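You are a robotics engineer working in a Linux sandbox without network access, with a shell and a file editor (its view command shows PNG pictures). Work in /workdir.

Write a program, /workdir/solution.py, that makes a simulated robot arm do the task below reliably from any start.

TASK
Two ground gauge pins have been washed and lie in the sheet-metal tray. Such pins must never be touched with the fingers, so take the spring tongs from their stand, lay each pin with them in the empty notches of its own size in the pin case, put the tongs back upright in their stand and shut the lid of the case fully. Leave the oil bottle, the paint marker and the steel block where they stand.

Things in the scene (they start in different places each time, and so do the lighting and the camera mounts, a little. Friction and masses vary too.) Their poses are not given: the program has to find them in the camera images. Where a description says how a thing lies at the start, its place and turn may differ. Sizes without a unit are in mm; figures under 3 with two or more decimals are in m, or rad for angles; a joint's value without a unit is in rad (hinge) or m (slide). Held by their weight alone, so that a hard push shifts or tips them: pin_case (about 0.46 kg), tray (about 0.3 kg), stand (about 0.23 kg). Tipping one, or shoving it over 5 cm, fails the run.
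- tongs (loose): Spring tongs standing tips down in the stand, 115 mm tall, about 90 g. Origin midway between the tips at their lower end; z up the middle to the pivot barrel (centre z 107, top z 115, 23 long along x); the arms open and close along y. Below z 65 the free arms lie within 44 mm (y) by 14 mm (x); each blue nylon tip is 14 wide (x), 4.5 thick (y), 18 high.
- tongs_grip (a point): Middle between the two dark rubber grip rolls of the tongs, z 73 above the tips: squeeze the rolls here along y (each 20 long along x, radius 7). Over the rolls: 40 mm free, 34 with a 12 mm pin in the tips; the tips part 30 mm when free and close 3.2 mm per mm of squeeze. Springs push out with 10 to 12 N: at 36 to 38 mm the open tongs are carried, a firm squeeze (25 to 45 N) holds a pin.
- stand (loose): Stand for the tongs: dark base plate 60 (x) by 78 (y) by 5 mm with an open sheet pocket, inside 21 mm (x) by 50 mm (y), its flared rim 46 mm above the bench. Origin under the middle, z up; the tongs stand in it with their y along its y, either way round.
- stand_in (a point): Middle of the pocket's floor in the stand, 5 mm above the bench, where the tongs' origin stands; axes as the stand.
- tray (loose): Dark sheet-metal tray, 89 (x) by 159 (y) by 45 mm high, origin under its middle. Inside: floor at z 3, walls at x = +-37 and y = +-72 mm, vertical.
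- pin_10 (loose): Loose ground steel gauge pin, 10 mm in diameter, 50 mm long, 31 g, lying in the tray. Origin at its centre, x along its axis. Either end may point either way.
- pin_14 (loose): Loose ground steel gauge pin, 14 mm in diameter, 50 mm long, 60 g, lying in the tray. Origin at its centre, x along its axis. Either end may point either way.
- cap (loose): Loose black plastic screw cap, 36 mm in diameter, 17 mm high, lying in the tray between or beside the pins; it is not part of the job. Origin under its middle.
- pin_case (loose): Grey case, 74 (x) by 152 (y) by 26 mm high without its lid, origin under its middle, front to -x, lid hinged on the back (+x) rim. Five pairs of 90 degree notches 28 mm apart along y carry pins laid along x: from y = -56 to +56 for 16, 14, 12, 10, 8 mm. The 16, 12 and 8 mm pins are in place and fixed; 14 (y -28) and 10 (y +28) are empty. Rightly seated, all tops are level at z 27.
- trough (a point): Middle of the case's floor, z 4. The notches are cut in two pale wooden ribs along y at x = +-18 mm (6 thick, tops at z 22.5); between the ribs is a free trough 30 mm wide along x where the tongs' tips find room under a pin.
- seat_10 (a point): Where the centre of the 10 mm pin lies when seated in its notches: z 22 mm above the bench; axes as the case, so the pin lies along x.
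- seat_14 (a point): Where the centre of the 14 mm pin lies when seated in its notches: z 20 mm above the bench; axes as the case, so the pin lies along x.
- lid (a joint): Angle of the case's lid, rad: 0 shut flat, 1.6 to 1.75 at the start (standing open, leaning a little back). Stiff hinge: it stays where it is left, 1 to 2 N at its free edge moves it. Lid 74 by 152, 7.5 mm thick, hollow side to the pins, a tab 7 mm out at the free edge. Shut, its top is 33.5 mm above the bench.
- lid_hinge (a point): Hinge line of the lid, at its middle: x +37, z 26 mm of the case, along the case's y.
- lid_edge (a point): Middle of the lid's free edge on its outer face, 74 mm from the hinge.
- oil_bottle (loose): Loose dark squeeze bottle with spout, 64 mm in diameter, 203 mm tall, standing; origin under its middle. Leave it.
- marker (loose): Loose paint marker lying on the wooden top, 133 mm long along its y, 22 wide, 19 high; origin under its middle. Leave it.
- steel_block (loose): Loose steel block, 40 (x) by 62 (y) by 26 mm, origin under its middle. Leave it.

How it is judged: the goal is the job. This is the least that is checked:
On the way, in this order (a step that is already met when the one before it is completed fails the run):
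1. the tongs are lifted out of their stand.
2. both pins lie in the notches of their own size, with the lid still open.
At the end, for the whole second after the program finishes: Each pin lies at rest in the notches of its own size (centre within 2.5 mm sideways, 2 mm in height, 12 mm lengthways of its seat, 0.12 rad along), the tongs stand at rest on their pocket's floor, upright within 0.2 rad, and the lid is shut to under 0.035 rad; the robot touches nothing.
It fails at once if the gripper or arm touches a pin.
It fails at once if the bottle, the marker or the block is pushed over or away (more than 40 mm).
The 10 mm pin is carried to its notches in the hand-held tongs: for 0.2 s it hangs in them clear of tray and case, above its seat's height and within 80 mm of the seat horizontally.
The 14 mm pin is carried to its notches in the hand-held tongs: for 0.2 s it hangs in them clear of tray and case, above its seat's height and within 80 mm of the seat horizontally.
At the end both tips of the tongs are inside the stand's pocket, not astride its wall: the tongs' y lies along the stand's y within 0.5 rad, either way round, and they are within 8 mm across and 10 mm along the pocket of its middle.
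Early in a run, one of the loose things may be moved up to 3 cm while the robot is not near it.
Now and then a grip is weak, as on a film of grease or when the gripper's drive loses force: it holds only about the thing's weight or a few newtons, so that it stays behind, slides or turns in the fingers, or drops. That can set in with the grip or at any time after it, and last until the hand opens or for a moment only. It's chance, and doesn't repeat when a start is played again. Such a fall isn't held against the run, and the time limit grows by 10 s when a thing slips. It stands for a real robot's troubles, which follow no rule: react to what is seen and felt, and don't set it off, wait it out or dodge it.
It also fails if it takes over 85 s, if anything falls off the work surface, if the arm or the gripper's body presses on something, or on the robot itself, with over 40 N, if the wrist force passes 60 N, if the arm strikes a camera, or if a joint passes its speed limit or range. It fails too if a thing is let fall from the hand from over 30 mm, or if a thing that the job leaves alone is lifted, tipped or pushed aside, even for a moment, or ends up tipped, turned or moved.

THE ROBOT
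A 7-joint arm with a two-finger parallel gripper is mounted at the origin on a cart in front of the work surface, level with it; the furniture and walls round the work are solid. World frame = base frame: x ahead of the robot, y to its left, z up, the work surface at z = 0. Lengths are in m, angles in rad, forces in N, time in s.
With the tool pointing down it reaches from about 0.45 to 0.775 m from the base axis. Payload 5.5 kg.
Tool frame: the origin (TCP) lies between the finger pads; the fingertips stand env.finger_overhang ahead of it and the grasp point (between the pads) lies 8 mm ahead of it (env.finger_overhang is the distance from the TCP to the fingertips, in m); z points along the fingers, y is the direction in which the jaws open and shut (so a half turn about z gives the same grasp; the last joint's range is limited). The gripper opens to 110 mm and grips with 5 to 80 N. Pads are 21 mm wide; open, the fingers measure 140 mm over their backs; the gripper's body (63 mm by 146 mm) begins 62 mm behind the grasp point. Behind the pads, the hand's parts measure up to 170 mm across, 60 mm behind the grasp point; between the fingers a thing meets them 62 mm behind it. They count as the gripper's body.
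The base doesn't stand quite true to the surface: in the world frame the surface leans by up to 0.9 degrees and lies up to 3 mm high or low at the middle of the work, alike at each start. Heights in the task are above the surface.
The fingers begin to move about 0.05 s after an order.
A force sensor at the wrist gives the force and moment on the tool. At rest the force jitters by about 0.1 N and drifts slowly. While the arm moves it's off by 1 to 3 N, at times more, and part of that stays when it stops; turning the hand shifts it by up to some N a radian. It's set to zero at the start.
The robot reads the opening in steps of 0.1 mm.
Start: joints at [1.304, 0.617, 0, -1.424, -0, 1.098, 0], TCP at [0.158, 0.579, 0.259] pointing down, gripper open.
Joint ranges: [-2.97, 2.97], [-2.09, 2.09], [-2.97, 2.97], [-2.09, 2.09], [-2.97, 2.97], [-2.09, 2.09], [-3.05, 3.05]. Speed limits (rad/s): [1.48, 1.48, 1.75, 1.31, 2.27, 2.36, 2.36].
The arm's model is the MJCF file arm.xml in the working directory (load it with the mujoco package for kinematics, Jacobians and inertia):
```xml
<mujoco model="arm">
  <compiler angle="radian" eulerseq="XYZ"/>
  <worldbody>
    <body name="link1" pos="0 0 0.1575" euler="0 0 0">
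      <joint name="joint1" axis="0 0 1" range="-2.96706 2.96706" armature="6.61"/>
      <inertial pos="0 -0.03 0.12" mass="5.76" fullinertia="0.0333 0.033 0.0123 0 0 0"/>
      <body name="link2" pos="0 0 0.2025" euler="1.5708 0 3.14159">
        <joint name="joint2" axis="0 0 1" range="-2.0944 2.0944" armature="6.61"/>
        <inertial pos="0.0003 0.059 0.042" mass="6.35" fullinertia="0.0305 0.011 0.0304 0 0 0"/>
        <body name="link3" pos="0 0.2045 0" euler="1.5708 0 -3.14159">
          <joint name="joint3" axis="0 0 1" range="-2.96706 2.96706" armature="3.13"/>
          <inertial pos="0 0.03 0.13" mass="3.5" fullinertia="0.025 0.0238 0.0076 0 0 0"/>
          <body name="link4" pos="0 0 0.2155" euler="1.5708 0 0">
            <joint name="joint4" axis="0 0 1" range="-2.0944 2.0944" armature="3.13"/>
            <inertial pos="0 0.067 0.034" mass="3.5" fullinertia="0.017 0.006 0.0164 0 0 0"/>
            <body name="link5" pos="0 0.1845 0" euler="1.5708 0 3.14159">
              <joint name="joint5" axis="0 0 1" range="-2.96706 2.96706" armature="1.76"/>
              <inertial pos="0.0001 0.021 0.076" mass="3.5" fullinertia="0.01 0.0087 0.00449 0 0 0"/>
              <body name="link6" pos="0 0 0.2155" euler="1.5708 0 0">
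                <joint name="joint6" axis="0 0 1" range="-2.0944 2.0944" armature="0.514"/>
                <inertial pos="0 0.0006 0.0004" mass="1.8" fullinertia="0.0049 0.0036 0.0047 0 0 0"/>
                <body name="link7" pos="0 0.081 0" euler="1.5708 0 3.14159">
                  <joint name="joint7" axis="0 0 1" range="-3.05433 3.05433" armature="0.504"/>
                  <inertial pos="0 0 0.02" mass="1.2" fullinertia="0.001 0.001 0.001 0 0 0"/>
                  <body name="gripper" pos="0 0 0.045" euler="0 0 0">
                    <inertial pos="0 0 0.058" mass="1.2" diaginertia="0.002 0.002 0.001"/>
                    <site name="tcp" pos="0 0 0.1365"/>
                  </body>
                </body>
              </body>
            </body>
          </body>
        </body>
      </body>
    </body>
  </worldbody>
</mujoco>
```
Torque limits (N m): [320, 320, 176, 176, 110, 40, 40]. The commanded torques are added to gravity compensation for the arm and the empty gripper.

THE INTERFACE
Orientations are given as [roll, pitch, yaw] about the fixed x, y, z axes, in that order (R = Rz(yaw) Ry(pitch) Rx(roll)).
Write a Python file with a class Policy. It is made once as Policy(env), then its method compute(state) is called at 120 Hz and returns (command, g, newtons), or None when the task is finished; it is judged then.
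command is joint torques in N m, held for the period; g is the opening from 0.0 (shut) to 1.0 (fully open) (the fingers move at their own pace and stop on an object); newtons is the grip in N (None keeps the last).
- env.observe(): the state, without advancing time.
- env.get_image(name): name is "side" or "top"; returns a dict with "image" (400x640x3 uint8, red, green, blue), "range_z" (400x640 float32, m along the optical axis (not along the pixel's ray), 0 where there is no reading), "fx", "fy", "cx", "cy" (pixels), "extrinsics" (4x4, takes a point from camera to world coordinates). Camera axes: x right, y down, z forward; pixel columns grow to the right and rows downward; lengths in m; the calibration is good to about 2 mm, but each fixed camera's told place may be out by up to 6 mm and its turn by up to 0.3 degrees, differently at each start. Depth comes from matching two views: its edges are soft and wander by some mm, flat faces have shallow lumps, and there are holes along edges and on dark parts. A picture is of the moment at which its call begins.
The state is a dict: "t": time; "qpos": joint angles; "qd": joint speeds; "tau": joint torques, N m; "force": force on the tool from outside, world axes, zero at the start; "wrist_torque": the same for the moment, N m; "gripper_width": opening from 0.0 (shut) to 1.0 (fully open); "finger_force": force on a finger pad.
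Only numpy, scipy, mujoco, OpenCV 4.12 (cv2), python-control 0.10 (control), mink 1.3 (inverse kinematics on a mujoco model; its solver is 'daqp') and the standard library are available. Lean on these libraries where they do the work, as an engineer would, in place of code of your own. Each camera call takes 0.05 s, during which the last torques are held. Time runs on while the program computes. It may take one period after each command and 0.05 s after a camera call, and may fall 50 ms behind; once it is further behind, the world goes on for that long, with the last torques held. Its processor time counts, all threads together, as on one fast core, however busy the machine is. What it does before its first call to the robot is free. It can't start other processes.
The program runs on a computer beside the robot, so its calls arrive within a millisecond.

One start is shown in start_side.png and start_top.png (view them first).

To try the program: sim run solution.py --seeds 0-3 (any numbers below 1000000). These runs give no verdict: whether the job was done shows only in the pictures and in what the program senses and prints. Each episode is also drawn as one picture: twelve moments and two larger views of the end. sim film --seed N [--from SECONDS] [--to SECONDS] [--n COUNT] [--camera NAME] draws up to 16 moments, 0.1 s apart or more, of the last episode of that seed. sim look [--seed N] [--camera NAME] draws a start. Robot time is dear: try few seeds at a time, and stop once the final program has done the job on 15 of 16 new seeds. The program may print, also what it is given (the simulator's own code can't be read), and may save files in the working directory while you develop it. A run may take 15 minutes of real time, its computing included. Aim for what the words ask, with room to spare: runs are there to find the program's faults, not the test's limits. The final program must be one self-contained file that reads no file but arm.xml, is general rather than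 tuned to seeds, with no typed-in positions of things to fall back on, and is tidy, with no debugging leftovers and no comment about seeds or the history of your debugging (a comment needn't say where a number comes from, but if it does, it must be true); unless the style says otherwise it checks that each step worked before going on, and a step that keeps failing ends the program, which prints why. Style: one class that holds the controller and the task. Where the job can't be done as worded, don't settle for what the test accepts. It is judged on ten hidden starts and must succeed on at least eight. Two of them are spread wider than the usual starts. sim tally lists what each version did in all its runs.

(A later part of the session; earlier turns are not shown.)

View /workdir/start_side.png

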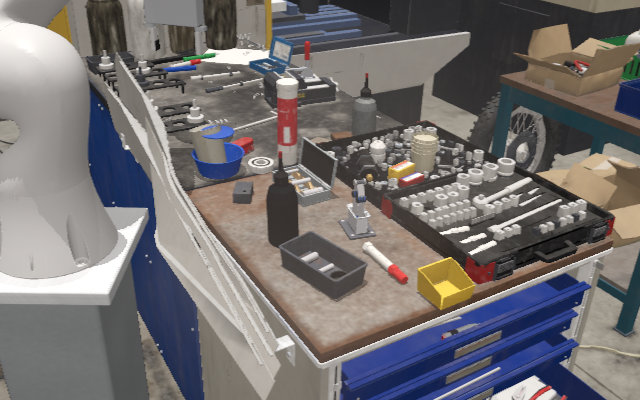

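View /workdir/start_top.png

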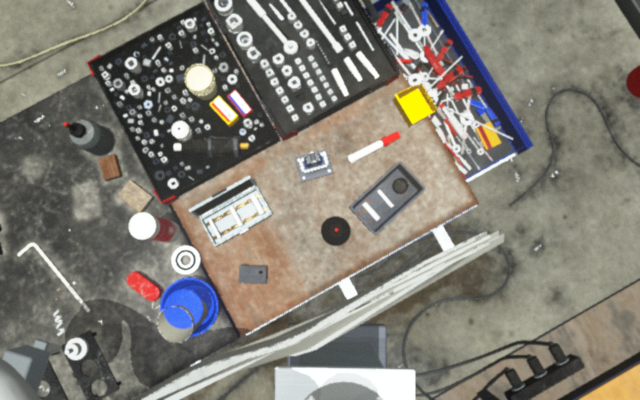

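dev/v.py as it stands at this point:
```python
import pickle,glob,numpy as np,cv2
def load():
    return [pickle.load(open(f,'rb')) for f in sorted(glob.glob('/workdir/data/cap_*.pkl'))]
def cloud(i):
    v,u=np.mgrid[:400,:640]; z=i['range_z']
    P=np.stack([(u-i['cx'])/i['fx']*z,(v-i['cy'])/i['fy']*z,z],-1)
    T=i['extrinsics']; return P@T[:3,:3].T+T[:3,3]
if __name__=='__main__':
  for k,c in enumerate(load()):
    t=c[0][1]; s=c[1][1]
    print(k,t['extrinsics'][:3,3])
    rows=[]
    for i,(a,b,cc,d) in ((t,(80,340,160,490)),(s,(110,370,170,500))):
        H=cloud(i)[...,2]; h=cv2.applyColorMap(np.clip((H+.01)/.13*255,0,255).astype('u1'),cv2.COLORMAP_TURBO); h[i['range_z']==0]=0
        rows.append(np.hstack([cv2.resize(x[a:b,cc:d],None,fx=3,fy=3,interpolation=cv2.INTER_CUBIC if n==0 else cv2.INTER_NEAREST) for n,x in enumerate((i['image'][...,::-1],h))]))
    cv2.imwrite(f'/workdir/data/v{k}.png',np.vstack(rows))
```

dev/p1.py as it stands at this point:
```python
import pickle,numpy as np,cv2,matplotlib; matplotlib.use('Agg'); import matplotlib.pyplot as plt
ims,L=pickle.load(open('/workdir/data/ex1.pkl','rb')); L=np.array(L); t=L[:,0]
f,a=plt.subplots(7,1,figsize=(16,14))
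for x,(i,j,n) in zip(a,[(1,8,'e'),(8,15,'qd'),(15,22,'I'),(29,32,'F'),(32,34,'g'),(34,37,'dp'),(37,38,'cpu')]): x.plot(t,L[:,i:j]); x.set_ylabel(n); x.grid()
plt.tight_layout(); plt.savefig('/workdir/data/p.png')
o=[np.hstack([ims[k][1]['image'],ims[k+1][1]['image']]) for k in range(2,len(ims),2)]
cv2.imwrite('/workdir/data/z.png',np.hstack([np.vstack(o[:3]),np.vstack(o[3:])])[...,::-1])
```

```bash
cd /workdir; cat > solution.py <<'E'
"""Lay two gauge pins in their case with spring tongs, put the tongs back and shut the lid.

Poses are 4x4 matrices in the bench frame (z = 0 on the wooden top), in metres. The hand frame has its
origin at the grasp point, z towards the wrist and y across the jaws. Steps that take time are
generators that yield once per control period.
"""
import itertools

import cv2
import mink
import mujoco
import numpy as np
from scipy.interpolate import CubicSpline
from scipy.optimize import least_squares
from scipy.spatial.transform import Rotation

MM = 1e-3
DT = 1 / 120
SPEED_LIMITS = np.array([1.48, 1.48, 1.75, 1.31, 2.27, 2.36, 2.36])
BANDWIDTH = 24.0                # of the joint servo, rad/s
STROKE = 110 * MM
TRIES = 3

ROLL_HEIGHT = 73 * MM           # grip rolls above the tongs' tips
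ROLL_DEPTH = 3 * MM             # grip rolls behind the grasp point
TIP_THICKNESS = 4.5 * MM
CARRY_GAP = 20 * MM             # between the tips of the empty tongs
GRIP_FORCE = 40.0
POCKET_FLOOR = 5 * MM
TRAY_FLOOR = 3 * MM
SEATS = {10: (0, 28 * MM, 22 * MM), 14: (0, -28 * MM, 20 * MM)}
HINGE = np.array([37, 0, 26]) * MM
LID_THICKNESS = 7.5 * MM
BOTTLE_PROFILE = np.array([[0, 32], [135, 32], [152, 18], [172, 15], [176, 8], [205, 6]]) * MM  # height, radius

CELL = 4 * MM                   # of the bench map
MAP_CORNER = np.array([-0.1, -0.8])
MAP_SHAPE = (275, 400)
# Plans for finding things in the map: rectangles (x0, x1, y0, y1, height, is wood), later ones on top.
PLANS = {
    "case": [(-49, 37, -84, 84, 0, 1), (-37, 37, -76, 76, 18, 0), (37, 54, -76, 76, 80, 0)],
    "tray": [(-54, 54, -89, 89, 0, 1), (-44, 44, -79, 79, 32, 0), (-34, 34, -69, 69, 7, 0)],
    "stand": [(-42, 42, -51, 51, 0, 1), (-30, 30, -39, 39, 8, 0), (-16, 16, -30, 30, 45, 0),
              (-10, 10, -18, 18, 75, 0)],
}


def pose(xyz=(0, 0, 0), yaw=0.0, roll=0.0, pitch=0.0):
    """Pose turned by yaw, then by roll about its own x, then by pitch about its own y."""
    out = np.eye(4)
    out[:3, :3] = Rotation.from_euler("ZXY", [yaw, roll, pitch]).as_matrix()
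    out[:3, 3] = xyz
    return out


def apply(transform, points):
    return np.asarray(points) @ transform[:3, :3].T + transform[:3, 3]


def heading(transform):
    return np.arctan2(transform[1, 0], transform[0, 0])


def raised(transform, height):
    return pose((0, 0, height)) @ transform


def grid(*axes):
    return np.array(np.meshgrid(*axes, indexing="ij")).reshape(len(axes), -1).T


def box(x0, x1, y0, y1, z0, z1, spacing=np.inf):
    """Points on a box given in mm: its corners, or its whole surface at the given spacing."""
    limits = np.array([[x0, x1], [y0, y1], [z0, z1]], float)
    points = grid(*(np.linspace(a, b, 2 + int(abs(b - a) / spacing)) for a, b in limits))
    return points[(points[:, :, None] == limits).any((1, 2))] * MM


def ease(u):
    u = np.clip(u, 0, 1)
    return u ** 3 * (10 - 15 * u + 6 * u * u)


def roll_width(gap):
    """Width over the tongs' rolls at a given gap between their tips."""
    return 40 * MM - (30 * MM - gap) / 3.2


def maximise(score, spans, levels=4, count=9):
    """Coarse-to-fine grid search round zero; score takes one row of parameters per trial."""
    best, steps = np.zeros(len(spans)), grid(*(np.linspace(-s, s, count) for s in spans))
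    for level in range(levels):
        trials = best + steps / 3 ** level
        scores = score(trials)
        best = trials[scores.argmax()]
    return best, scores.max()


class Policy:
    def __init__(self, env):
        cv2.setNumThreads(1)
        self.model = mujoco.MjModel.from_xml_path("arm.xml")
        self.data = mujoco.MjData(self.model)
        self.ik = mink.Configuration(self.model)
        self.ik_tool = mink.FrameTask("tcp", "site", 1.0, 0.3)
        self.ik_elbow = mink.PostureTask(self.model, [0, 0, 1.0, 0, 0, 0, 0])
        self.ik_elbow.set_target(np.zeros(7))
        self.ik_limits = [mink.ConfigurationLimit(self.model, min_distance_from_limits=0.03)]
        self.tcp_in_hand = pose((0, 0, 8 * MM), pitch=np.pi)

        self.env = env
        self.state = env.observe()
        self.fingertip = env.finger_overhang - 8 * MM
        self.q_ref, self.v_ref, self.a_ref = self.state["qpos"].copy(), np.zeros(7), np.zeros(7)
        self.integral = np.zeros(7)
        self.coasting = True
        self.opening, self.grip = STROKE, GRIP_FORCE
        self.force = np.zeros(3)

        self.base = np.eye(4)       # the robot's base in the bench frame
        self.cameras = {}
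        self.things = {}
        self.tongs = None           # their pose in the hand while they are held
        self.task = self.run()

    # ------------------------------------------------------------------ control

    def compute(self, state):
        self.state = state
        self.force += 0.3 * (state["force"] - self.force)
        try:
            next(self.task)
        except StopIteration:
            return None
        except RuntimeError as error:
            self.report(f"giving up: {error}")
            return None
        return self.torque(), float(np.clip(self.opening / STROKE, 0, 1)), self.grip

    def torque(self):
        """Computed torque with an integral term, which alone holds the arm while the program computes."""
        if self.coasting:
            self.coasting = False
            return self.integral.copy()
        data, error = self.data, self.q_ref - self.state["qpos"]
        data.qpos[:], data.qvel[:] = self.state["qpos"], 0
        mujoco.mj_forward(self.model, data)
        gravity = data.qfrc_bias.copy()
        data.qvel[:] = self.v_ref
        mujoco.mj_forward(self.model, data)
        mass = np.zeros((7, 7))
        mujoco.mj_fullM(self.model, data, mass)
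        self.integral += mass @ error * 0.2 * BANDWIDTH ** 3 * DT
        wanted = self.a_ref + BANDWIDTH ** 2 * error + 1.6 * BANDWIDTH * (self.v_ref - self.state["qd"])
        return mass @ wanted + data.qfrc_bias - gravity + self.integral

    def report(self, text):
        print(f"{self.state['t']:5.1f} s  {text}")

    def width(self):
        return self.state["gripper_width"] * STROKE

    def hand(self, q=None):
        """The hand's pose at joint angles q, by default the commanded ones."""
        self.data.qpos[:] = self.q_ref if q is None else q
        mujoco.mj_kinematics(self.model, self.data)
        tcp = pose(self.data.site_xpos[0])
        tcp[:3, :3] = self.data.site_xmat[0].reshape(3, 3)
        return self.base @ tcp @ np.linalg.inv(self.tcp_in_hand)

    def solve(self, hand, q):
        """Joint angles for a hand pose, starting from q; None if it is out of reach."""
        self.ik.update(q)
        self.ik_tool.set_target(mink.SE3.from_matrix(np.linalg.inv(self.base) @ hand @ self.tcp_in_hand))
        for _ in range(25):
            step = mink.solve_ik(self.ik, [self.ik_tool, self.ik_elbow], 1.0, "daqp", 1e-6, limits=self.ik_limits)
            self.ik.integrate_inplace(step * 0.4 / max(0.4, abs(step).max()), 1.0)
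            if abs(self.ik_tool.compute_error(self.ik)).max() < 2e-5:
                return self.ik.q
        return None

    def reachable(self, hand):
        q = np.array([np.arctan2(hand[1, 3], hand[0, 3]), 0.7, 0, -1.5, 0, 0.9, 0])
        return self.solve(hand, q) is not None

    # ------------------------------------------------------------------ motion

    def wait(self, seconds):
        for _ in range(round(seconds / DT)):
            yield

    def pause(self):
        """Settle, then leave a steady torque on for a picture or a long computation."""
        for _ in range(30):
            if abs(self.state["qd"]).max() < 0.006:
                break
            yield
        self.coasting = True
        yield

    def path(self, goals, speed):
        """Times and hand poses of a smooth path through the goals, with rounded corners."""
        poses = [self.hand(), *goals]
        legs, start, end = [], 0.0, 0.0
        for a, b in zip(poses, poses[1:]):
            shift, turn = b[:3, 3] - a[:3, 3], Rotation.from_matrix(b[:3, :3] @ a[:3, :3].T).as_rotvec()
            length, angle = np.linalg.norm(shift), np.linalg.norm(turn)
            duration = max(0.15, 1.9 * length / speed, 1.75 * length ** 0.5, 1.1 * angle, 0.9 * angle ** 0.5)
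            start = end - 0.4 * min(end - start, duration)
            end = start + duration
            legs.append((start, duration, shift, turn))
        times = np.linspace(0, end, 6 + int(end / 0.07))
        out, turned = np.tile(poses[0], (len(times), 1, 1)), Rotation.from_matrix(poses[0][:3, :3])
        for start, duration, shift, turn in legs:
            share = ease((times - start) / duration)[:, None]
            out[:, :3, 3] += share * shift
            turned = Rotation.from_rotvec(share * turn) * turned
        out[:, :3, :3] = turned.as_matrix()
        return times, out

    def follow(self, times, poses, limit):
        """Track timed hand poses, slowed to suit the joints; True if a force above the limit ended it."""
        joints = [self.q_ref]
        for hand in poses[1:]:
            joints.append(self.solve(hand, joints[-1]))
            if joints[-1] is None:
                raise RuntimeError(f"the place {hand[:3, 3].round(3)} is out of reach")
        rates = CubicSpline(times, joints, bc_type="clamped")(np.linspace(0, times[-1], 100), 1)
        times = times * max(1.0, (abs(rates) / SPEED_LIMITS).max() / 0.75)
        spline = CubicSpline(times, joints, bc_type="clamped")
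        yield
        tare, t, rate, touched = self.force.copy(), 0.0, 1.0, False
        while t < times[-1] and rate > 0:
            touched = touched or np.linalg.norm(self.force - tare) > limit
            if touched:
                rate -= 0.02 / max(0.04, abs(spline(t, 1)).max() / 2)
            rate = max(rate, 0.0)
            self.q_ref, self.v_ref, self.a_ref = spline(t), spline(t, 1) * rate, spline(t, 2) * rate ** 2
            yield
            t += DT * rate
        self.q_ref, self.v_ref, self.a_ref = spline(min(t, times[-1])), np.zeros(7), np.zeros(7)
        return touched

    def move(self, *goals, speed=0.6, limit=20.0):
        return (yield from self.follow(*self.path(goals, speed), limit))

    def feel(self, goal, limit, speed=0.02):
        """Creep straight to a goal of the same orientation; True if something was touched on the way."""
        yield from self.wait(0.08)
        start = self.hand()
        shift = goal[:3, 3] - start[:3, 3]
        times = np.linspace(0, np.linalg.norm(shift) / speed + 0.1, 8)
        return (yield from self.follow(times, [pose(shift * t / times[-1]) @ start for t in times], limit))

    def jaws(self, width, seconds):
        """Bring the jaws to a width at an even pace."""
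        for self.opening in np.linspace(self.width(), width, round(seconds / DT)):
            yield
        yield from self.wait(0.15)

    def travel(self, goal):
        """Go up, across and down to the goal by the quickest low route that keeps clear of everything."""
        yield from self.pause()
        start = self.hand()
        middle = (start[:3, 3] + goal[:3, 3]) / 2
        aside = np.cross(goal[:3, 3] - start[:3, 3], [0, 0, 1]) + 1e-9
        aside /= np.linalg.norm(aside)
        points = self.hand_points(whole=True)
        wanted = min(20 * MM, self.clearance([start, goal], points) - 3 * MM)
        routes = itertools.product(np.arange(0, 0.25, 0.03), (0, 0.06, -0.06, 0.12, -0.12))
        for rise, bulge in sorted(routes, key=lambda route: route[0] + 0.6 * abs(route[1])):
            level = max(start[2, 3], goal[2, 3]) + rise
            up, over = raised(start, level - start[2, 3]), raised(goal, level - goal[2, 3])
            times, poses = self.path([up, over, goal], 0.6)
            along = np.linalg.norm(poses[:, :2, 3] - middle[:2], axis=1) / (np.linalg.norm(goal[:2, 3] - middle[:2]) + 1e-9)
            poses[:, :3, 3] += np.outer(1 - np.minimum(along, 1) ** 2, aside * bulge)
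            if self.clearance(poses, points) >= wanted and all(map(self.reachable, poses[4::6])):
                if (yield from self.follow(times, poses, 20.0)):
                    raise RuntimeError("the hand met something on its way")
                return
        raise RuntimeError("there is no clear route")

    # ------------------------------------------------------------------ clearance

    def hand_points(self, whole=False, width=None):
        """Points on the wrist, the hand and the fingers, and with `whole` on the tongs and a pin in them."""
        half = (self.opening if width is None else width) / 2 / MM
        parts = [box(-32, 32, -73, 73, 62, 135, 14), box(-48, 48, -48, 48, 140, 230, 24),
                 box(-15, 15, -half - 30, half + 30, 50, 62, 14)]
        if whole:
            parts.append(box(-12, 12, -half - 15, half + 15, -self.fingertip / MM, 50, 14))
            if self.tongs is not None:
                parts.append(apply(self.tongs, box(-25, 25, -18, 18, -2, 60, 20)))
        return np.vstack(parts)

    def clearance(self, hands, points):
        """Least distance of points on the hand from the bottle, or above anything else, over some poses."""
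        hands = np.asarray(hands)
        points = (points @ hands[:, :3, :3].transpose(0, 2, 1) + hands[:, None, :3, 3]).reshape(-1, 3)
        cells = np.clip(((points[:, :2] - MAP_CORNER) / CELL).astype(int), 0, np.array(MAP_SHAPE) - 1)
        above = points[:, 2] - self.terrain[cells[:, 0], cells[:, 1]]
        beside = np.linalg.norm(points[:, :2] - self.bottle, axis=1) - np.interp(points[:, 2], *BOTTLE_PROFILE.T)
        return min(above.min(), np.maximum(beside, points[:, 2] - BOTTLE_PROFILE[-1, 0]).min())

    def choose(self, options, points):
        """Of (cost, hand poses, label) options, the label of the best reachable one: roomy first, then cheap."""
        ranked = []
        for cost, hands, label in sorted(options, key=lambda option: option[0]):
            room = self.clearance(hands, points)
            if room > 15 * MM and all(map(self.reachable, hands)):
                return label
            ranked.append((room, hands, label))
        for room, hands, label in sorted(ranked, key=lambda option: -option[0]):
            if room > 0 and all(map(self.reachable, hands)):
                return label
        raise RuntimeError("the hand has no room where it is needed")

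    def facing(self, thing):
        """The thing's pose, or the same after a half turn, whichever suits the last joint."""
        outward = np.arctan2(thing[1, 3], thing[0, 3])
        return thing if np.cos(heading(thing) - outward) > 0 else thing @ pose(yaw=np.pi)

    def upright(self, tongs):
        """The hand's pose that puts the held tongs at the given pose."""
        return tongs @ np.linalg.inv(self.tongs)

    # ------------------------------------------------------------------ images

    def picture(self, name):
        """A view: the camera's data with its pose in the bench frame and the colour features used here."""
        view = dict(self.env.get_image(name))
        view["pose"] = self.cameras.setdefault(name, view["extrinsics"])
        view["colour"] = cv2.GaussianBlur(view["image"].astype(np.float32), (0, 0), 0.6)
        red, green, blue = cv2.split(view["colour"])
        view["warm"] = (red - blue) / (red + green + blue + 30)
        view["bright"] = np.log(blue + 20)
        view["red"] = red - np.maximum(green, blue)
        view["blue"] = blue - np.maximum(red, green)
        return view

    @staticmethod
    def project(view, points):
        local = apply(np.linalg.inv(view["pose"]), points)
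        return local[..., :2] / local[..., 2:] * [view["fx"], view["fy"]] + [view["cx"], view["cy"]]

    @staticmethod
    def rays(view, pixels):
        """Directions through pixels, scaled to unit depth."""
        flat = (pixels - [view["cx"], view["cy"]]) / [view["fx"], view["fy"]]
        return np.concatenate([flat, np.ones_like(flat[..., :1])], -1) @ view["pose"][:3, :3].T

    def cloud(self, view):
        rows, columns = np.indices(view["range_z"].shape)
        return view["pose"][:3, 3] + self.rays(view, np.dstack([columns, rows])) * view["range_z"][..., None]

    @staticmethod
    def sample(image, pixels):
        return cv2.remap(image, np.atleast_2d(pixels).astype(np.float32), None, cv2.INTER_LINEAR,
                         borderMode=cv2.BORDER_REPLICATE)

    def outline(self, view, solids, cover=()):
        """Points along the joint outline of convex solids, off any covering ones, and outward image normals."""
        corners = [self.project(view, solid).astype(np.float32) for solid in (*solids, *cover)]
        hulls = [cv2.convexHull(flat) for flat in corners]
        points, normals = [], []
        for k, (solid, flat) in enumerate(zip(solids, corners)):
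            ring = cv2.convexHull(flat, returnPoints=False).ravel()
            for a, b in zip(ring, np.roll(ring, -1)):
                edge = flat[b] - flat[a]
                count = int(np.linalg.norm(edge) / 1.3)
                for u in (np.arange(count) + 0.5) / max(count, 1):
                    normal = np.array([edge[1], -edge[0]]) / np.linalg.norm(edge)
                    outside = tuple(map(float, flat[a] + u * edge + normal))
                    if all(cv2.pointPolygonTest(hull, outside, False) < 0 for hull in hulls[:k] + hulls[k + 1:]):
                        points.append(solid[a] + u * (solid[b] - solid[a]))
                        normals.append(normal)
        return np.array(points), np.array(normals)

    def contrast(self, image, pixels, normals):
        """How much higher the image is just inside an outline than just outside."""
        return self.sample(image, pixels - 0.9 * normals) - self.sample(image, pixels + 0.9 * normals)

    def fit(self, view, guess, parts, spans):
        """Slide and turn a thing until the outlines of its (image, solids, cover) parts lie on image edges."""
        outlines = [self.outline(view, *([apply(guess, s) for s in group] for group in part[1:])) for part in parts]

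        def score(trials):
            total = 0
            for part, (points, normals) in zip(parts, outlines):
                x, y, z = apply(np.linalg.inv(guess), points).T
                dx, dy, turn = trials.T[..., None]
                moved = np.dstack([dx + x * np.cos(turn) - y * np.sin(turn),
                                   dy + x * np.sin(turn) + y * np.cos(turn), z + 0 * turn])
                total = total + self.contrast(part[0], self.project(view, apply(guess, moved)), normals).sum(1)
            return total / sum(len(points) for points, _ in outlines)

        (dx, dy, turn), quality = maximise(score, spans, count=7)
        return guess @ pose((dx, dy, 0), turn), quality

    # ------------------------------------------------------------------ the scene

    def survey(self):
        """Fix the bench frame on the wooden top and find everything on it."""
        views = [self.picture("top") for _ in range(3)]
        depths = np.array([view["range_z"] for view in views])
        view = dict(views[-1], range_z=depths.sum(0) / np.maximum((depths > 0).sum(0), 1))
        cloud = self.cloud(view)
        reach = np.linalg.norm(cloud[..., :2], axis=-1)
        wood = (abs(cloud[..., 2]) < 0.02) & (abs(reach - 0.6) < 0.22) & (view["warm"] > 0.07)
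        wood = cv2.erode(wood.astype(np.uint8), np.ones((5, 5))) > 0
        _, labels, stats, _ = cv2.connectedComponentsWithStats(wood.astype(np.uint8))
        wood = labels == 1 + stats[1:, cv2.CC_STAT_AREA].argmax()
        self.wood_warmth = float(np.median(view["warm"][wood]))
        points = cloud[wood][::5]
        self.middle = points.mean(0) * [1, 1, 0]
        slope_x, slope_y, height = least_squares(lambda p: points[:, :2] @ p[:2] + p[2] - points[:, 2],
                                                 np.zeros(3), loss="soft_l1", f_scale=3 * MM).x
        self.base = np.linalg.inv(pose((0, 0, height), roll=slope_y, pitch=-slope_x))
        view["pose"] = self.cameras["top"] = self.base @ view["pose"]

        chart = self.chart(view)
        self.find_bottle(view, chart)
        for name in PLANS:
            if not self.find(name, view, chart):
                raise RuntimeError(f"the {name} is not to be seen")
        self.clutter = chart[..., 0].copy()
        cv2.circle(self.clutter, self.cell(self.bottle), round(48 * MM / CELL), 0, -1)
        self.build_terrain()

    @staticmethod
    def cell(xy):
        """Column and row of the map at a place."""
        return tuple(int(k) for k in (xy[:2] - MAP_CORNER)[::-1] / CELL)

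    def woodness(self, view):
        """1 on wood and 0 on grey things, in light and shade alike."""
        return np.clip((view["warm"] - self.wood_warmth) / 0.11 + 1.1, 0, 1)

    def chart(self, view):
        """Map of the bench seen from above: height and woodness per cell."""
        cloud = self.cloud(view)
        cells = np.floor((cloud[..., :2] - MAP_CORNER) / CELL).astype(int)
        good = (view["range_z"] > 0) & (cells >= 0).all(-1) & (cells < MAP_SHAPE).all(-1)
        good &= abs(cloud[..., 2] - 0.11) < 0.14
        index = np.ravel_multi_index(cells[good].T, MAP_SHAPE)
        count, *sums = (np.bincount(index, weights, np.prod(MAP_SHAPE)).reshape(MAP_SHAPE)
                        for weights in (None, cloud[good, 2], self.woodness(view)[good]))
        chart = np.dstack([total / np.maximum(count, 1) for total in sums]).astype(np.float32)
        return np.where(count[..., None] > 0, chart, cv2.medianBlur(chart, 5))

    def find_bottle(self, view, chart):
        """The bottle is a dark, tall disc with a red tip in its middle."""
        cloud, tall = self.cloud(view), BOTTLE_PROFILE[-1, 0] - 5 * MM
        dark = (view["colour"].max(-1) < 80) & (cloud[..., 2] > 0.09) & (cloud[..., 2] < 0.23)
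        disc = cv2.blur(dark.astype(np.float32), (21, 21))
        count, labels = cv2.connectedComponents(((view["red"] > 40) & (disc > 0.3)).astype(np.uint8))
        places = []
        for label in range(1, count):
            pixels = np.argwhere(labels == label)
            ray = self.rays(view, np.average(pixels, 0, view["red"][tuple(pixels.T)])[::-1])
            places.append((view["pose"][:3, 3] + ray * (tall - view["pose"][2, 3]) / ray[2])[:2])
        known = hasattr(self, "bottle")
        expected = self.bottle if known else self.middle[:2]
        places = [place for place in places if np.linalg.norm(place - expected) < (0.05 if known else 0.4)]
        if places:
            self.bottle = min(places, key=lambda place: np.linalg.norm(place - expected))
        elif not known:
            raise RuntimeError("the bottle is not to be seen")

    def find(self, name, view, chart):
        """Match a thing's plan to the map, near its last place if it has one, then fit its outline."""
        last = self.things.get(name)
        centre, span = (self.middle, 0.42) if last is None else (last[:3, 3], 0.045)
        yaws = np.arange(0, np.pi * (2 if name == "case" else 1), 0.13) if last is None else \
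            heading(last) + np.linspace(-0.39, 0.39, 7)
        half = int(np.hypot(*np.abs(PLANS[name][0][::2][:2])) * MM / CELL) + 1
        scale = np.float32([1 / 0.03, 1])
        size = 2 * (half + round(span / CELL)) + 1
        window = np.dstack([cv2.getRectSubPix(layer, (size, size), self.cell(centre)) for layer in cv2.split(chart)])
        window = np.minimum(window * scale, 3)
        offsets = grid(*[np.arange(-half, half + 1) * CELL / MM] * 2, [0])
        best = (np.inf,)
        for yaw in yaws:
            x, y, _ = apply(pose(yaw=-yaw), offsets).T
            plan, mask = np.zeros((2, len(x), 2), np.float32)
            for x0, x1, y0, y1, height, wood in PLANS[name]:
                inside = (x > x0) & (x < x1) & (y > y0) & (y < y1)
                plan[inside], mask[inside] = scale * (height * MM, wood), 1
            plan, mask = (layer.reshape(2 * half + 1, -1, 2) for layer in (plan, mask))
            misfit, _, at, _ = cv2.minMaxLoc(cv2.matchTemplate(window, plan, cv2.TM_SQDIFF, mask=mask))
            best = min(best, (misfit / mask.sum(), yaw, at))
        misfit, yaw, at = best
        place = MAP_CORNER + (np.add(self.cell(centre), at)[::-1] + half - size // 2 + 0.5) * CELL
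        found, parts = pose((*place, 0), yaw), self.looks(name, view)
        for spans in ((8 * MM, 8 * MM, 0.15), (2 * MM, 2 * MM, 0.04)):
            found, quality = self.fit(view, found, parts, spans)
        self.dbg = (name, round(misfit, 3), round(float(quality), 2))
        if quality < 0.25:
            return False
        self.things[name] = found
        return True

    def looks(self, name, view):
        """The parts of a thing that stand out from the wood, for `fit`."""
        wood = self.woodness(view)
        if name == "tray":
            return [(-wood, [np.vstack([box(-44.5, 44.5, -79.5, 79.5, 43, 45), box(-39, 39, -74, 74, 0, 0)])], [])]
        if name == "stand":
            return [(-wood, [box(-30, 30, -39, 39, 0, 5)], [box(-16, 16, -30, 30, 40, 46), box(-12, 12, -20, 20, 46, 115)])]
        ribs = [box(x - 3, x + 3, y0, y1, 20, 20) for x in (-18, 18) for y0, y1 in ((-48, -6), (6, 52))]
        return [(-wood, [box(-37, 37, -76, 76, 0, 26)], [box(33, 60, -80, 80, 0, 100), box(-46, -34, -18, 18, 0, 26)]),
                (wood, ribs, [])]

    def build_terrain(self):
        """Heights to keep above: the surveyed bench and the things where they are now, widened a little."""
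        solids = [("tray", box(-45, 45, -80, 80, 45, 45)), ("case", box(34, 58, -76, 76, 108, 108)),
                  ("stand", box(-16, 16, -30, 30, *[120 if self.tongs is None else 46] * 2))]
        terrain = self.clutter.copy()
        for name, solid in solids:
            corners = np.array([self.cell(point) for point in apply(self.things[name], solid)], np.int32)
            terrain = np.maximum(terrain, cv2.fillConvexPoly(np.zeros_like(terrain), cv2.convexHull(corners), solid[0, 2]))
        self.terrain = cv2.dilate(terrain, cv2.getStructuringElement(cv2.MORPH_ELLIPSE, (7, 7)))

    def pin_fit(self, view, guess, size, spans):
        """Fit a pin of the given size in mm, whose centre is at the guess's height."""
        return self.fit(view, guess, [(view["bright"], [box(-25, 25, -size / 2, size / 2, 0, 0)], [])], spans)

    def find_pins(self, view, area, half_x, half_y, count):
        """The brightest bars within a rectangle, as (pose, size); area's height is that of the floor there."""
        step, margin = 1.5 * MM, 20
        xs, ys = (np.arange(-int(half / step) - margin, int(half / step) + margin + 1) * step for half in (half_x, half_y))
        pixels = self.project(view, apply(area, grid(xs, ys, [6 * MM]))).reshape(len(xs), len(ys), 2)
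        flat = self.sample(view["bright"], pixels)
        offsets = grid(*[np.arange(-margin, margin + 1) * step / MM] * 2, [0])
        yaws, scores = np.arange(0, np.pi, np.pi / 24), []
        for yaw in yaws:
            x, y, _ = apply(pose(yaw=-yaw), offsets).T.reshape(3, 2 * margin + 1, -1)
            bar, left, right = (cv2.matchTemplate(flat, np.float32(strip / strip.sum()), cv2.TM_CCORR) for strip in
                                ((abs(x) < 24) & (abs(y - at) < half) for at, half in ((0, 4), (10, 1.5), (-10, 1.5))))
            scores.append(bar - (left + right) / 2 - 0.25 * abs(left - right))
        scores, places = np.array(scores), grid(xs[margin:-margin], ys[margin:-margin], [0])
        pins = []
        for _ in range(count):
            k, at = divmod(scores.argmax(), len(places))
            if scores.max() < 0.25:
                break
            guess = area @ pose(places[at], yaws[k])
            fits = {size: self.pin_fit(view, raised(guess, size / 2 * MM), size, (4 * MM, 3 * MM, 0.15)) for size in SEATS}
            pins.append(fits)
            x, y, _ = apply(np.linalg.inv(fits[10][0]) @ area, places).T
            scores[:, ((abs(x) < 35 * MM) & (abs(y) < 9 * MM)).reshape(scores.shape[1:])] = 0
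        return pins

    def find_rolls(self, view):
        """Pose of the middle between the tongs' blue-ringed rolls, or None if they are not in the stand."""
        rolls = [box(-8, 8, y - 3.5, y + 3.5, 0, 0) for y in (-16.5, 16.5)]
        guess = self.things["stand"] @ pose((0, 0, POCKET_FLOOR + ROLL_HEIGHT + 3 * MM))
        found, quality = self.fit(view, guess, [(-view["warm"], rolls, [])], (9 * MM, 6 * MM, 0.15))
        self.dbg = quality
        return raised(found, -3 * MM) if quality > 0.02 else None

    # ------------------------------------------------------------------ calibration

    def hand_offset(self, view):
        """Where the hand's outline is in a view, in pixels from where it should be."""
        hand, half, tip = self.hand(self.state["qpos"]), self.width() / 2 / MM, -self.fingertip / MM
        solids = [box(-24, 24, -73, 73, 62, 134)]
        solids += [box(-11.5, 11.5, side * (half + 3), side * (half + 15), tip, 62) for side in (1, -1)]
        cover = [box(-55, 55, -55, 55, 134, 300), box(-14, 14, -half - 30, half + 30, 52, 62),
                 box(-10.5, 10.5, -half - 2, half + 2, tip + 4, 52)]
        if self.tongs is not None:
            cover.append(apply(self.tongs, box(-8, 8, -20, 20, 0, 70)))
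        points, normals = self.outline(view, *([apply(hand, s) for s in group] for group in (solids, cover)))
        pixels = self.project(view, points)

        def score(shifts):
            steps = self.contrast(view["colour"], pixels + shifts[:, None], normals)
            return np.tanh(np.linalg.norm(steps, axis=-1) / 100).mean(1)

        self.dbg2 = pixels
        return maximise(score, (9, 9), count=19, levels=3)

    def run(self):
        yield
E
cat > dev/t1.py <<'E'
import sys,time; sys.path.insert(0,'/workdir')
from v import *
from solution import *
import matplotlib; matplotlib.use('Agg'); import matplotlib.pyplot as plt
class Env:
    finger_overhang=.021
    def __init__(s,c): s.c=c; s.k={'top':0,'side':1}
    def observe(s): return dict(t=0,qpos=np.array([1.304,.617,0,-1.424,0,1.098,0]))
    def get_image(s,n): i=s.c[s.k[n]%6][1]; s.k[n]+=2; return i
if __name__=='__main__':
  C=load(); f,A=plt.subplots(8,6,figsize=(20,26)); A=A.ravel()
  for k,c in enumerate(C[:16]):
    p=Policy(Env(c)); t=time.time(); p.survey(); t1=time.time(); v=p.picture('top'); ch=p.chart(v); s=''
    for j,n in enumerate(PLANS):
        o=p.things[n]; p.find(n,v,ch); T=p.things[n]; s+=f' {p.dbg} {np.linalg.norm(T[:3,3]-o[:3,3])*1000:.1f}'
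        a=A[k*3+j]; a.imshow(v['image'],interpolation='bicubic'); u=p.project(v,T[:3,3]); r=24 if n=='stand' else 46; a.set_xlim(u[0]-r,u[0]+r); a.set_ylim(u[1]+r,u[1]-r); a.axis('off')
        for part in p.looks(n,v):
            P,_=p.outline(v,*([apply(T,x) for x in g] for g in part[1:])); a.plot(*p.project(v,P).T,'g.',ms=2)
        if n=='tray':
            t2=time.time(); pins=p.find_pins(v,raised(T,.003),.03,.068,2); t3=time.time()
            for ft in pins:
                z=max(ft,key=lambda z:ft[z][1]); s+=f' [{ft[10][1]:.2f} {ft[14][1]:.2f}]'
                a.plot(*p.project(v,apply(ft[z][0],box(-25,25,-z/2,z/2,0,0)[[0,2,6,4,0]])).T,'r' if z==10 else 'b',lw=.8)
        if n=='stand':
            R=p.find_rolls(v); D=np.linalg.inv(T)@R; s+=f' rolls {(D[:2,3]*1000).round(1)} {heading(D):.2f} {p.dbg:.3f}'
            a.plot(*p.project(v,apply(R,box(-10,10,-20,20,0,0))).T,'r+')
    print(k,f'{t1-t:.2f} {t2-t1:.2f} {t3-t2:.2f}',s,p.bottle.round(3))
  plt.tight_layout(pad=.2); plt.savefig('/workdir/data/p.png',dpi=90)
E
python dev/t1.py
```

View /workdir/data/p.png

```text
0 7.78 0.47 0.11  ('case', np.float32(0.17), 0.58) 0.1 ('tray', np.float32(0.086), 0.54) 0.1 [0.48 0.36] [0.41 0.44] ('stand', np.float32(0.06), 0.62) 0.1 rolls [-0.  -0.1] 0.01 0.124 [0.66  0.069]
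1 7.14 0.62 0.10  ('case', np.float32(0.161), 0.58) 0.1 ('tray', np.float32(0.105), 0.53) 0.1 [0.34 0.42] [0.40 0.32] ('stand', np.float32(0.099), 0.53) 0.0 rolls [-3.9  0.1] -0.04 0.050 [0.447 0.072]
2 7.20 0.63 0.10  ('case', np.float32(0.163), 0.56) 0.0 ('tray', np.float32(0.088), 0.52) 0.1 [0.37 0.39] [0.39 0.29] ('stand', np.float32(0.093), 0.58) 0.1 rolls [-0.8  1.8] 0.02 0.069 [0.452 0.026]
3 6.96 0.63 0.11  ('case', np.float32(0.178), 0.59) 0.0 ('tray', np.float32(0.091), 0.53) 0.0 [0.36 0.43] [0.42 0.33] ('stand', np.float32(0.072), 0.63) 0.1 rolls [-3.4  1.2] -0.16 0.072 [0.646 0.057]
4 6.61 0.60 0.10  ('case', np.float32(0.152), 0.66) 0.0 ('tray', np.float32(0.102), 0.46) 0.1 [0.32 0.39] [0.38 0.30] ('stand', np.float32(0.086), 0.48) 0.1 rolls [-0.8  0.8] -0.03 0.061 [0.619 0.099]
5 6.08 0.58 0.10  ('case', np.float32(0.208), 0.64) 0.0 ('tray', np.float32(0.09), 0.53) 0.1 [0.44 0.37] [0.35 0.38] ('stand', np.float32(0.087), 0.58) 0.1 rolls [-0.   0.8] 0.00 0.091 [0.456 0.029]
6 5.76 0.54 0.09  ('case', np.float32(0.153), 0.67) 0.1 ('tray', np.float32(0.088), 0.53) 0.1 [0.44 0.35] [0.36 0.41] ('stand', np.float32(0.064), 0.58) 0.1 rolls [-1.   0.6] 0.01 0.100 [0.509 0.165]
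7 5.37 0.40 0.06  ('case', np.float32(0.145), 0.61) 0.1 ('tray', np.float32(0.087), 0.53) 0.0 [0.37 0.39] [0.40 0.27] ('stand', np.float32(0.081), 0.6) 0.1 rolls [0.2 1.1] -0.00 0.104 [0.644 0.037]
8 5.42 0.48 0.09  ('case', np.float32(0.172), 0.55) 0.1 ('tray', np.float32(0.085), 0.5) 0.0 [0.41 0.47] [0.48 0.37] ('stand', np.float32(0.11), 0.54) 0.1 rolls [-7.7  3.1] -0.11 0.058 [0.412 0.017]
9 6.12 0.40 0.09  ('case', np.float32(0.147), 0.66) 0.0 ('tray', np.float32(0.072), 0.52) 0.0 [0.46 0.39] [0.35 0.42] ('stand', np.float32(0.069), 0.63) 0.1 rolls [-5.9  0.3] -0.02 0.082 [0.473 0.005]
10 5.43 0.58 0.09  ('case', np.float32(0.161), 0.55) 0.1 ('tray', np.float32(0.086), 0.56) 0.2 [0.41 0.48] [0.42 0.31] ('stand', np.float32(0.091), 0.59) 0.1 rolls [-1.4  1.5] -0.03 0.078 [0.627 0.124]
11 6.41 0.52 0.07  ('case', np.float32(0.193), 0.57) 0.1 ('tray', np.float32(0.084), 0.51) 0.1 [0.52 0.44] [0.40 0.51] ('stand', np.float32(0.07), 0.54) 0.1 rolls [-1.   0.2] 0.02 0.102 [0.438 0.003]
12 5.86 0.57 0.11  ('case', np.float32(0.154), 0.62) 0.0 ('tray', np.float32(0.108), 0.55) 0.1 [0.45 0.35] [0.37 0.43] ('stand', np.float32(0.099), 0.6) 0.1 rolls [-0.2  0.6] 0.02 0.077 [0.6   0.086]
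13 6.30 0.61 0.10  ('case', np.float32(0.177), 0.55) 0.0 ('tray', np.float32(0.107), 0.49) 0.1 [0.47 0.39] [0.37 0.42] ('stand', np.float32(0.105), 0.53) 0.1 rolls [-0.2 -0.1] -0.01 0.060 [0.68  0.004]
14 5.66 0.44 0.06  ('case', np.float32(0.141), 0.5) 0.1 ('tray', np.float32(0.095), 0.5) 0.1 [0.42 0.49] [0.45 0.34] ('stand', np.float32(0.088), 0.52) 0.2 rolls [-1.   0.1] 0.05 0.088 [0.628 0.09 ]
15 6.45 0.57 0.10  ('case', np.float32(0.16), 0.64) 0.0 ('tray', np.float32(0.124), 0.46) 0.2 [0.46 0.41] [0.35 0.43] ('stand', np.float32(0.085), 0.52) 0.1 rolls [0.3 1.3] -0.01 0.093 [0.593 0.078]
```

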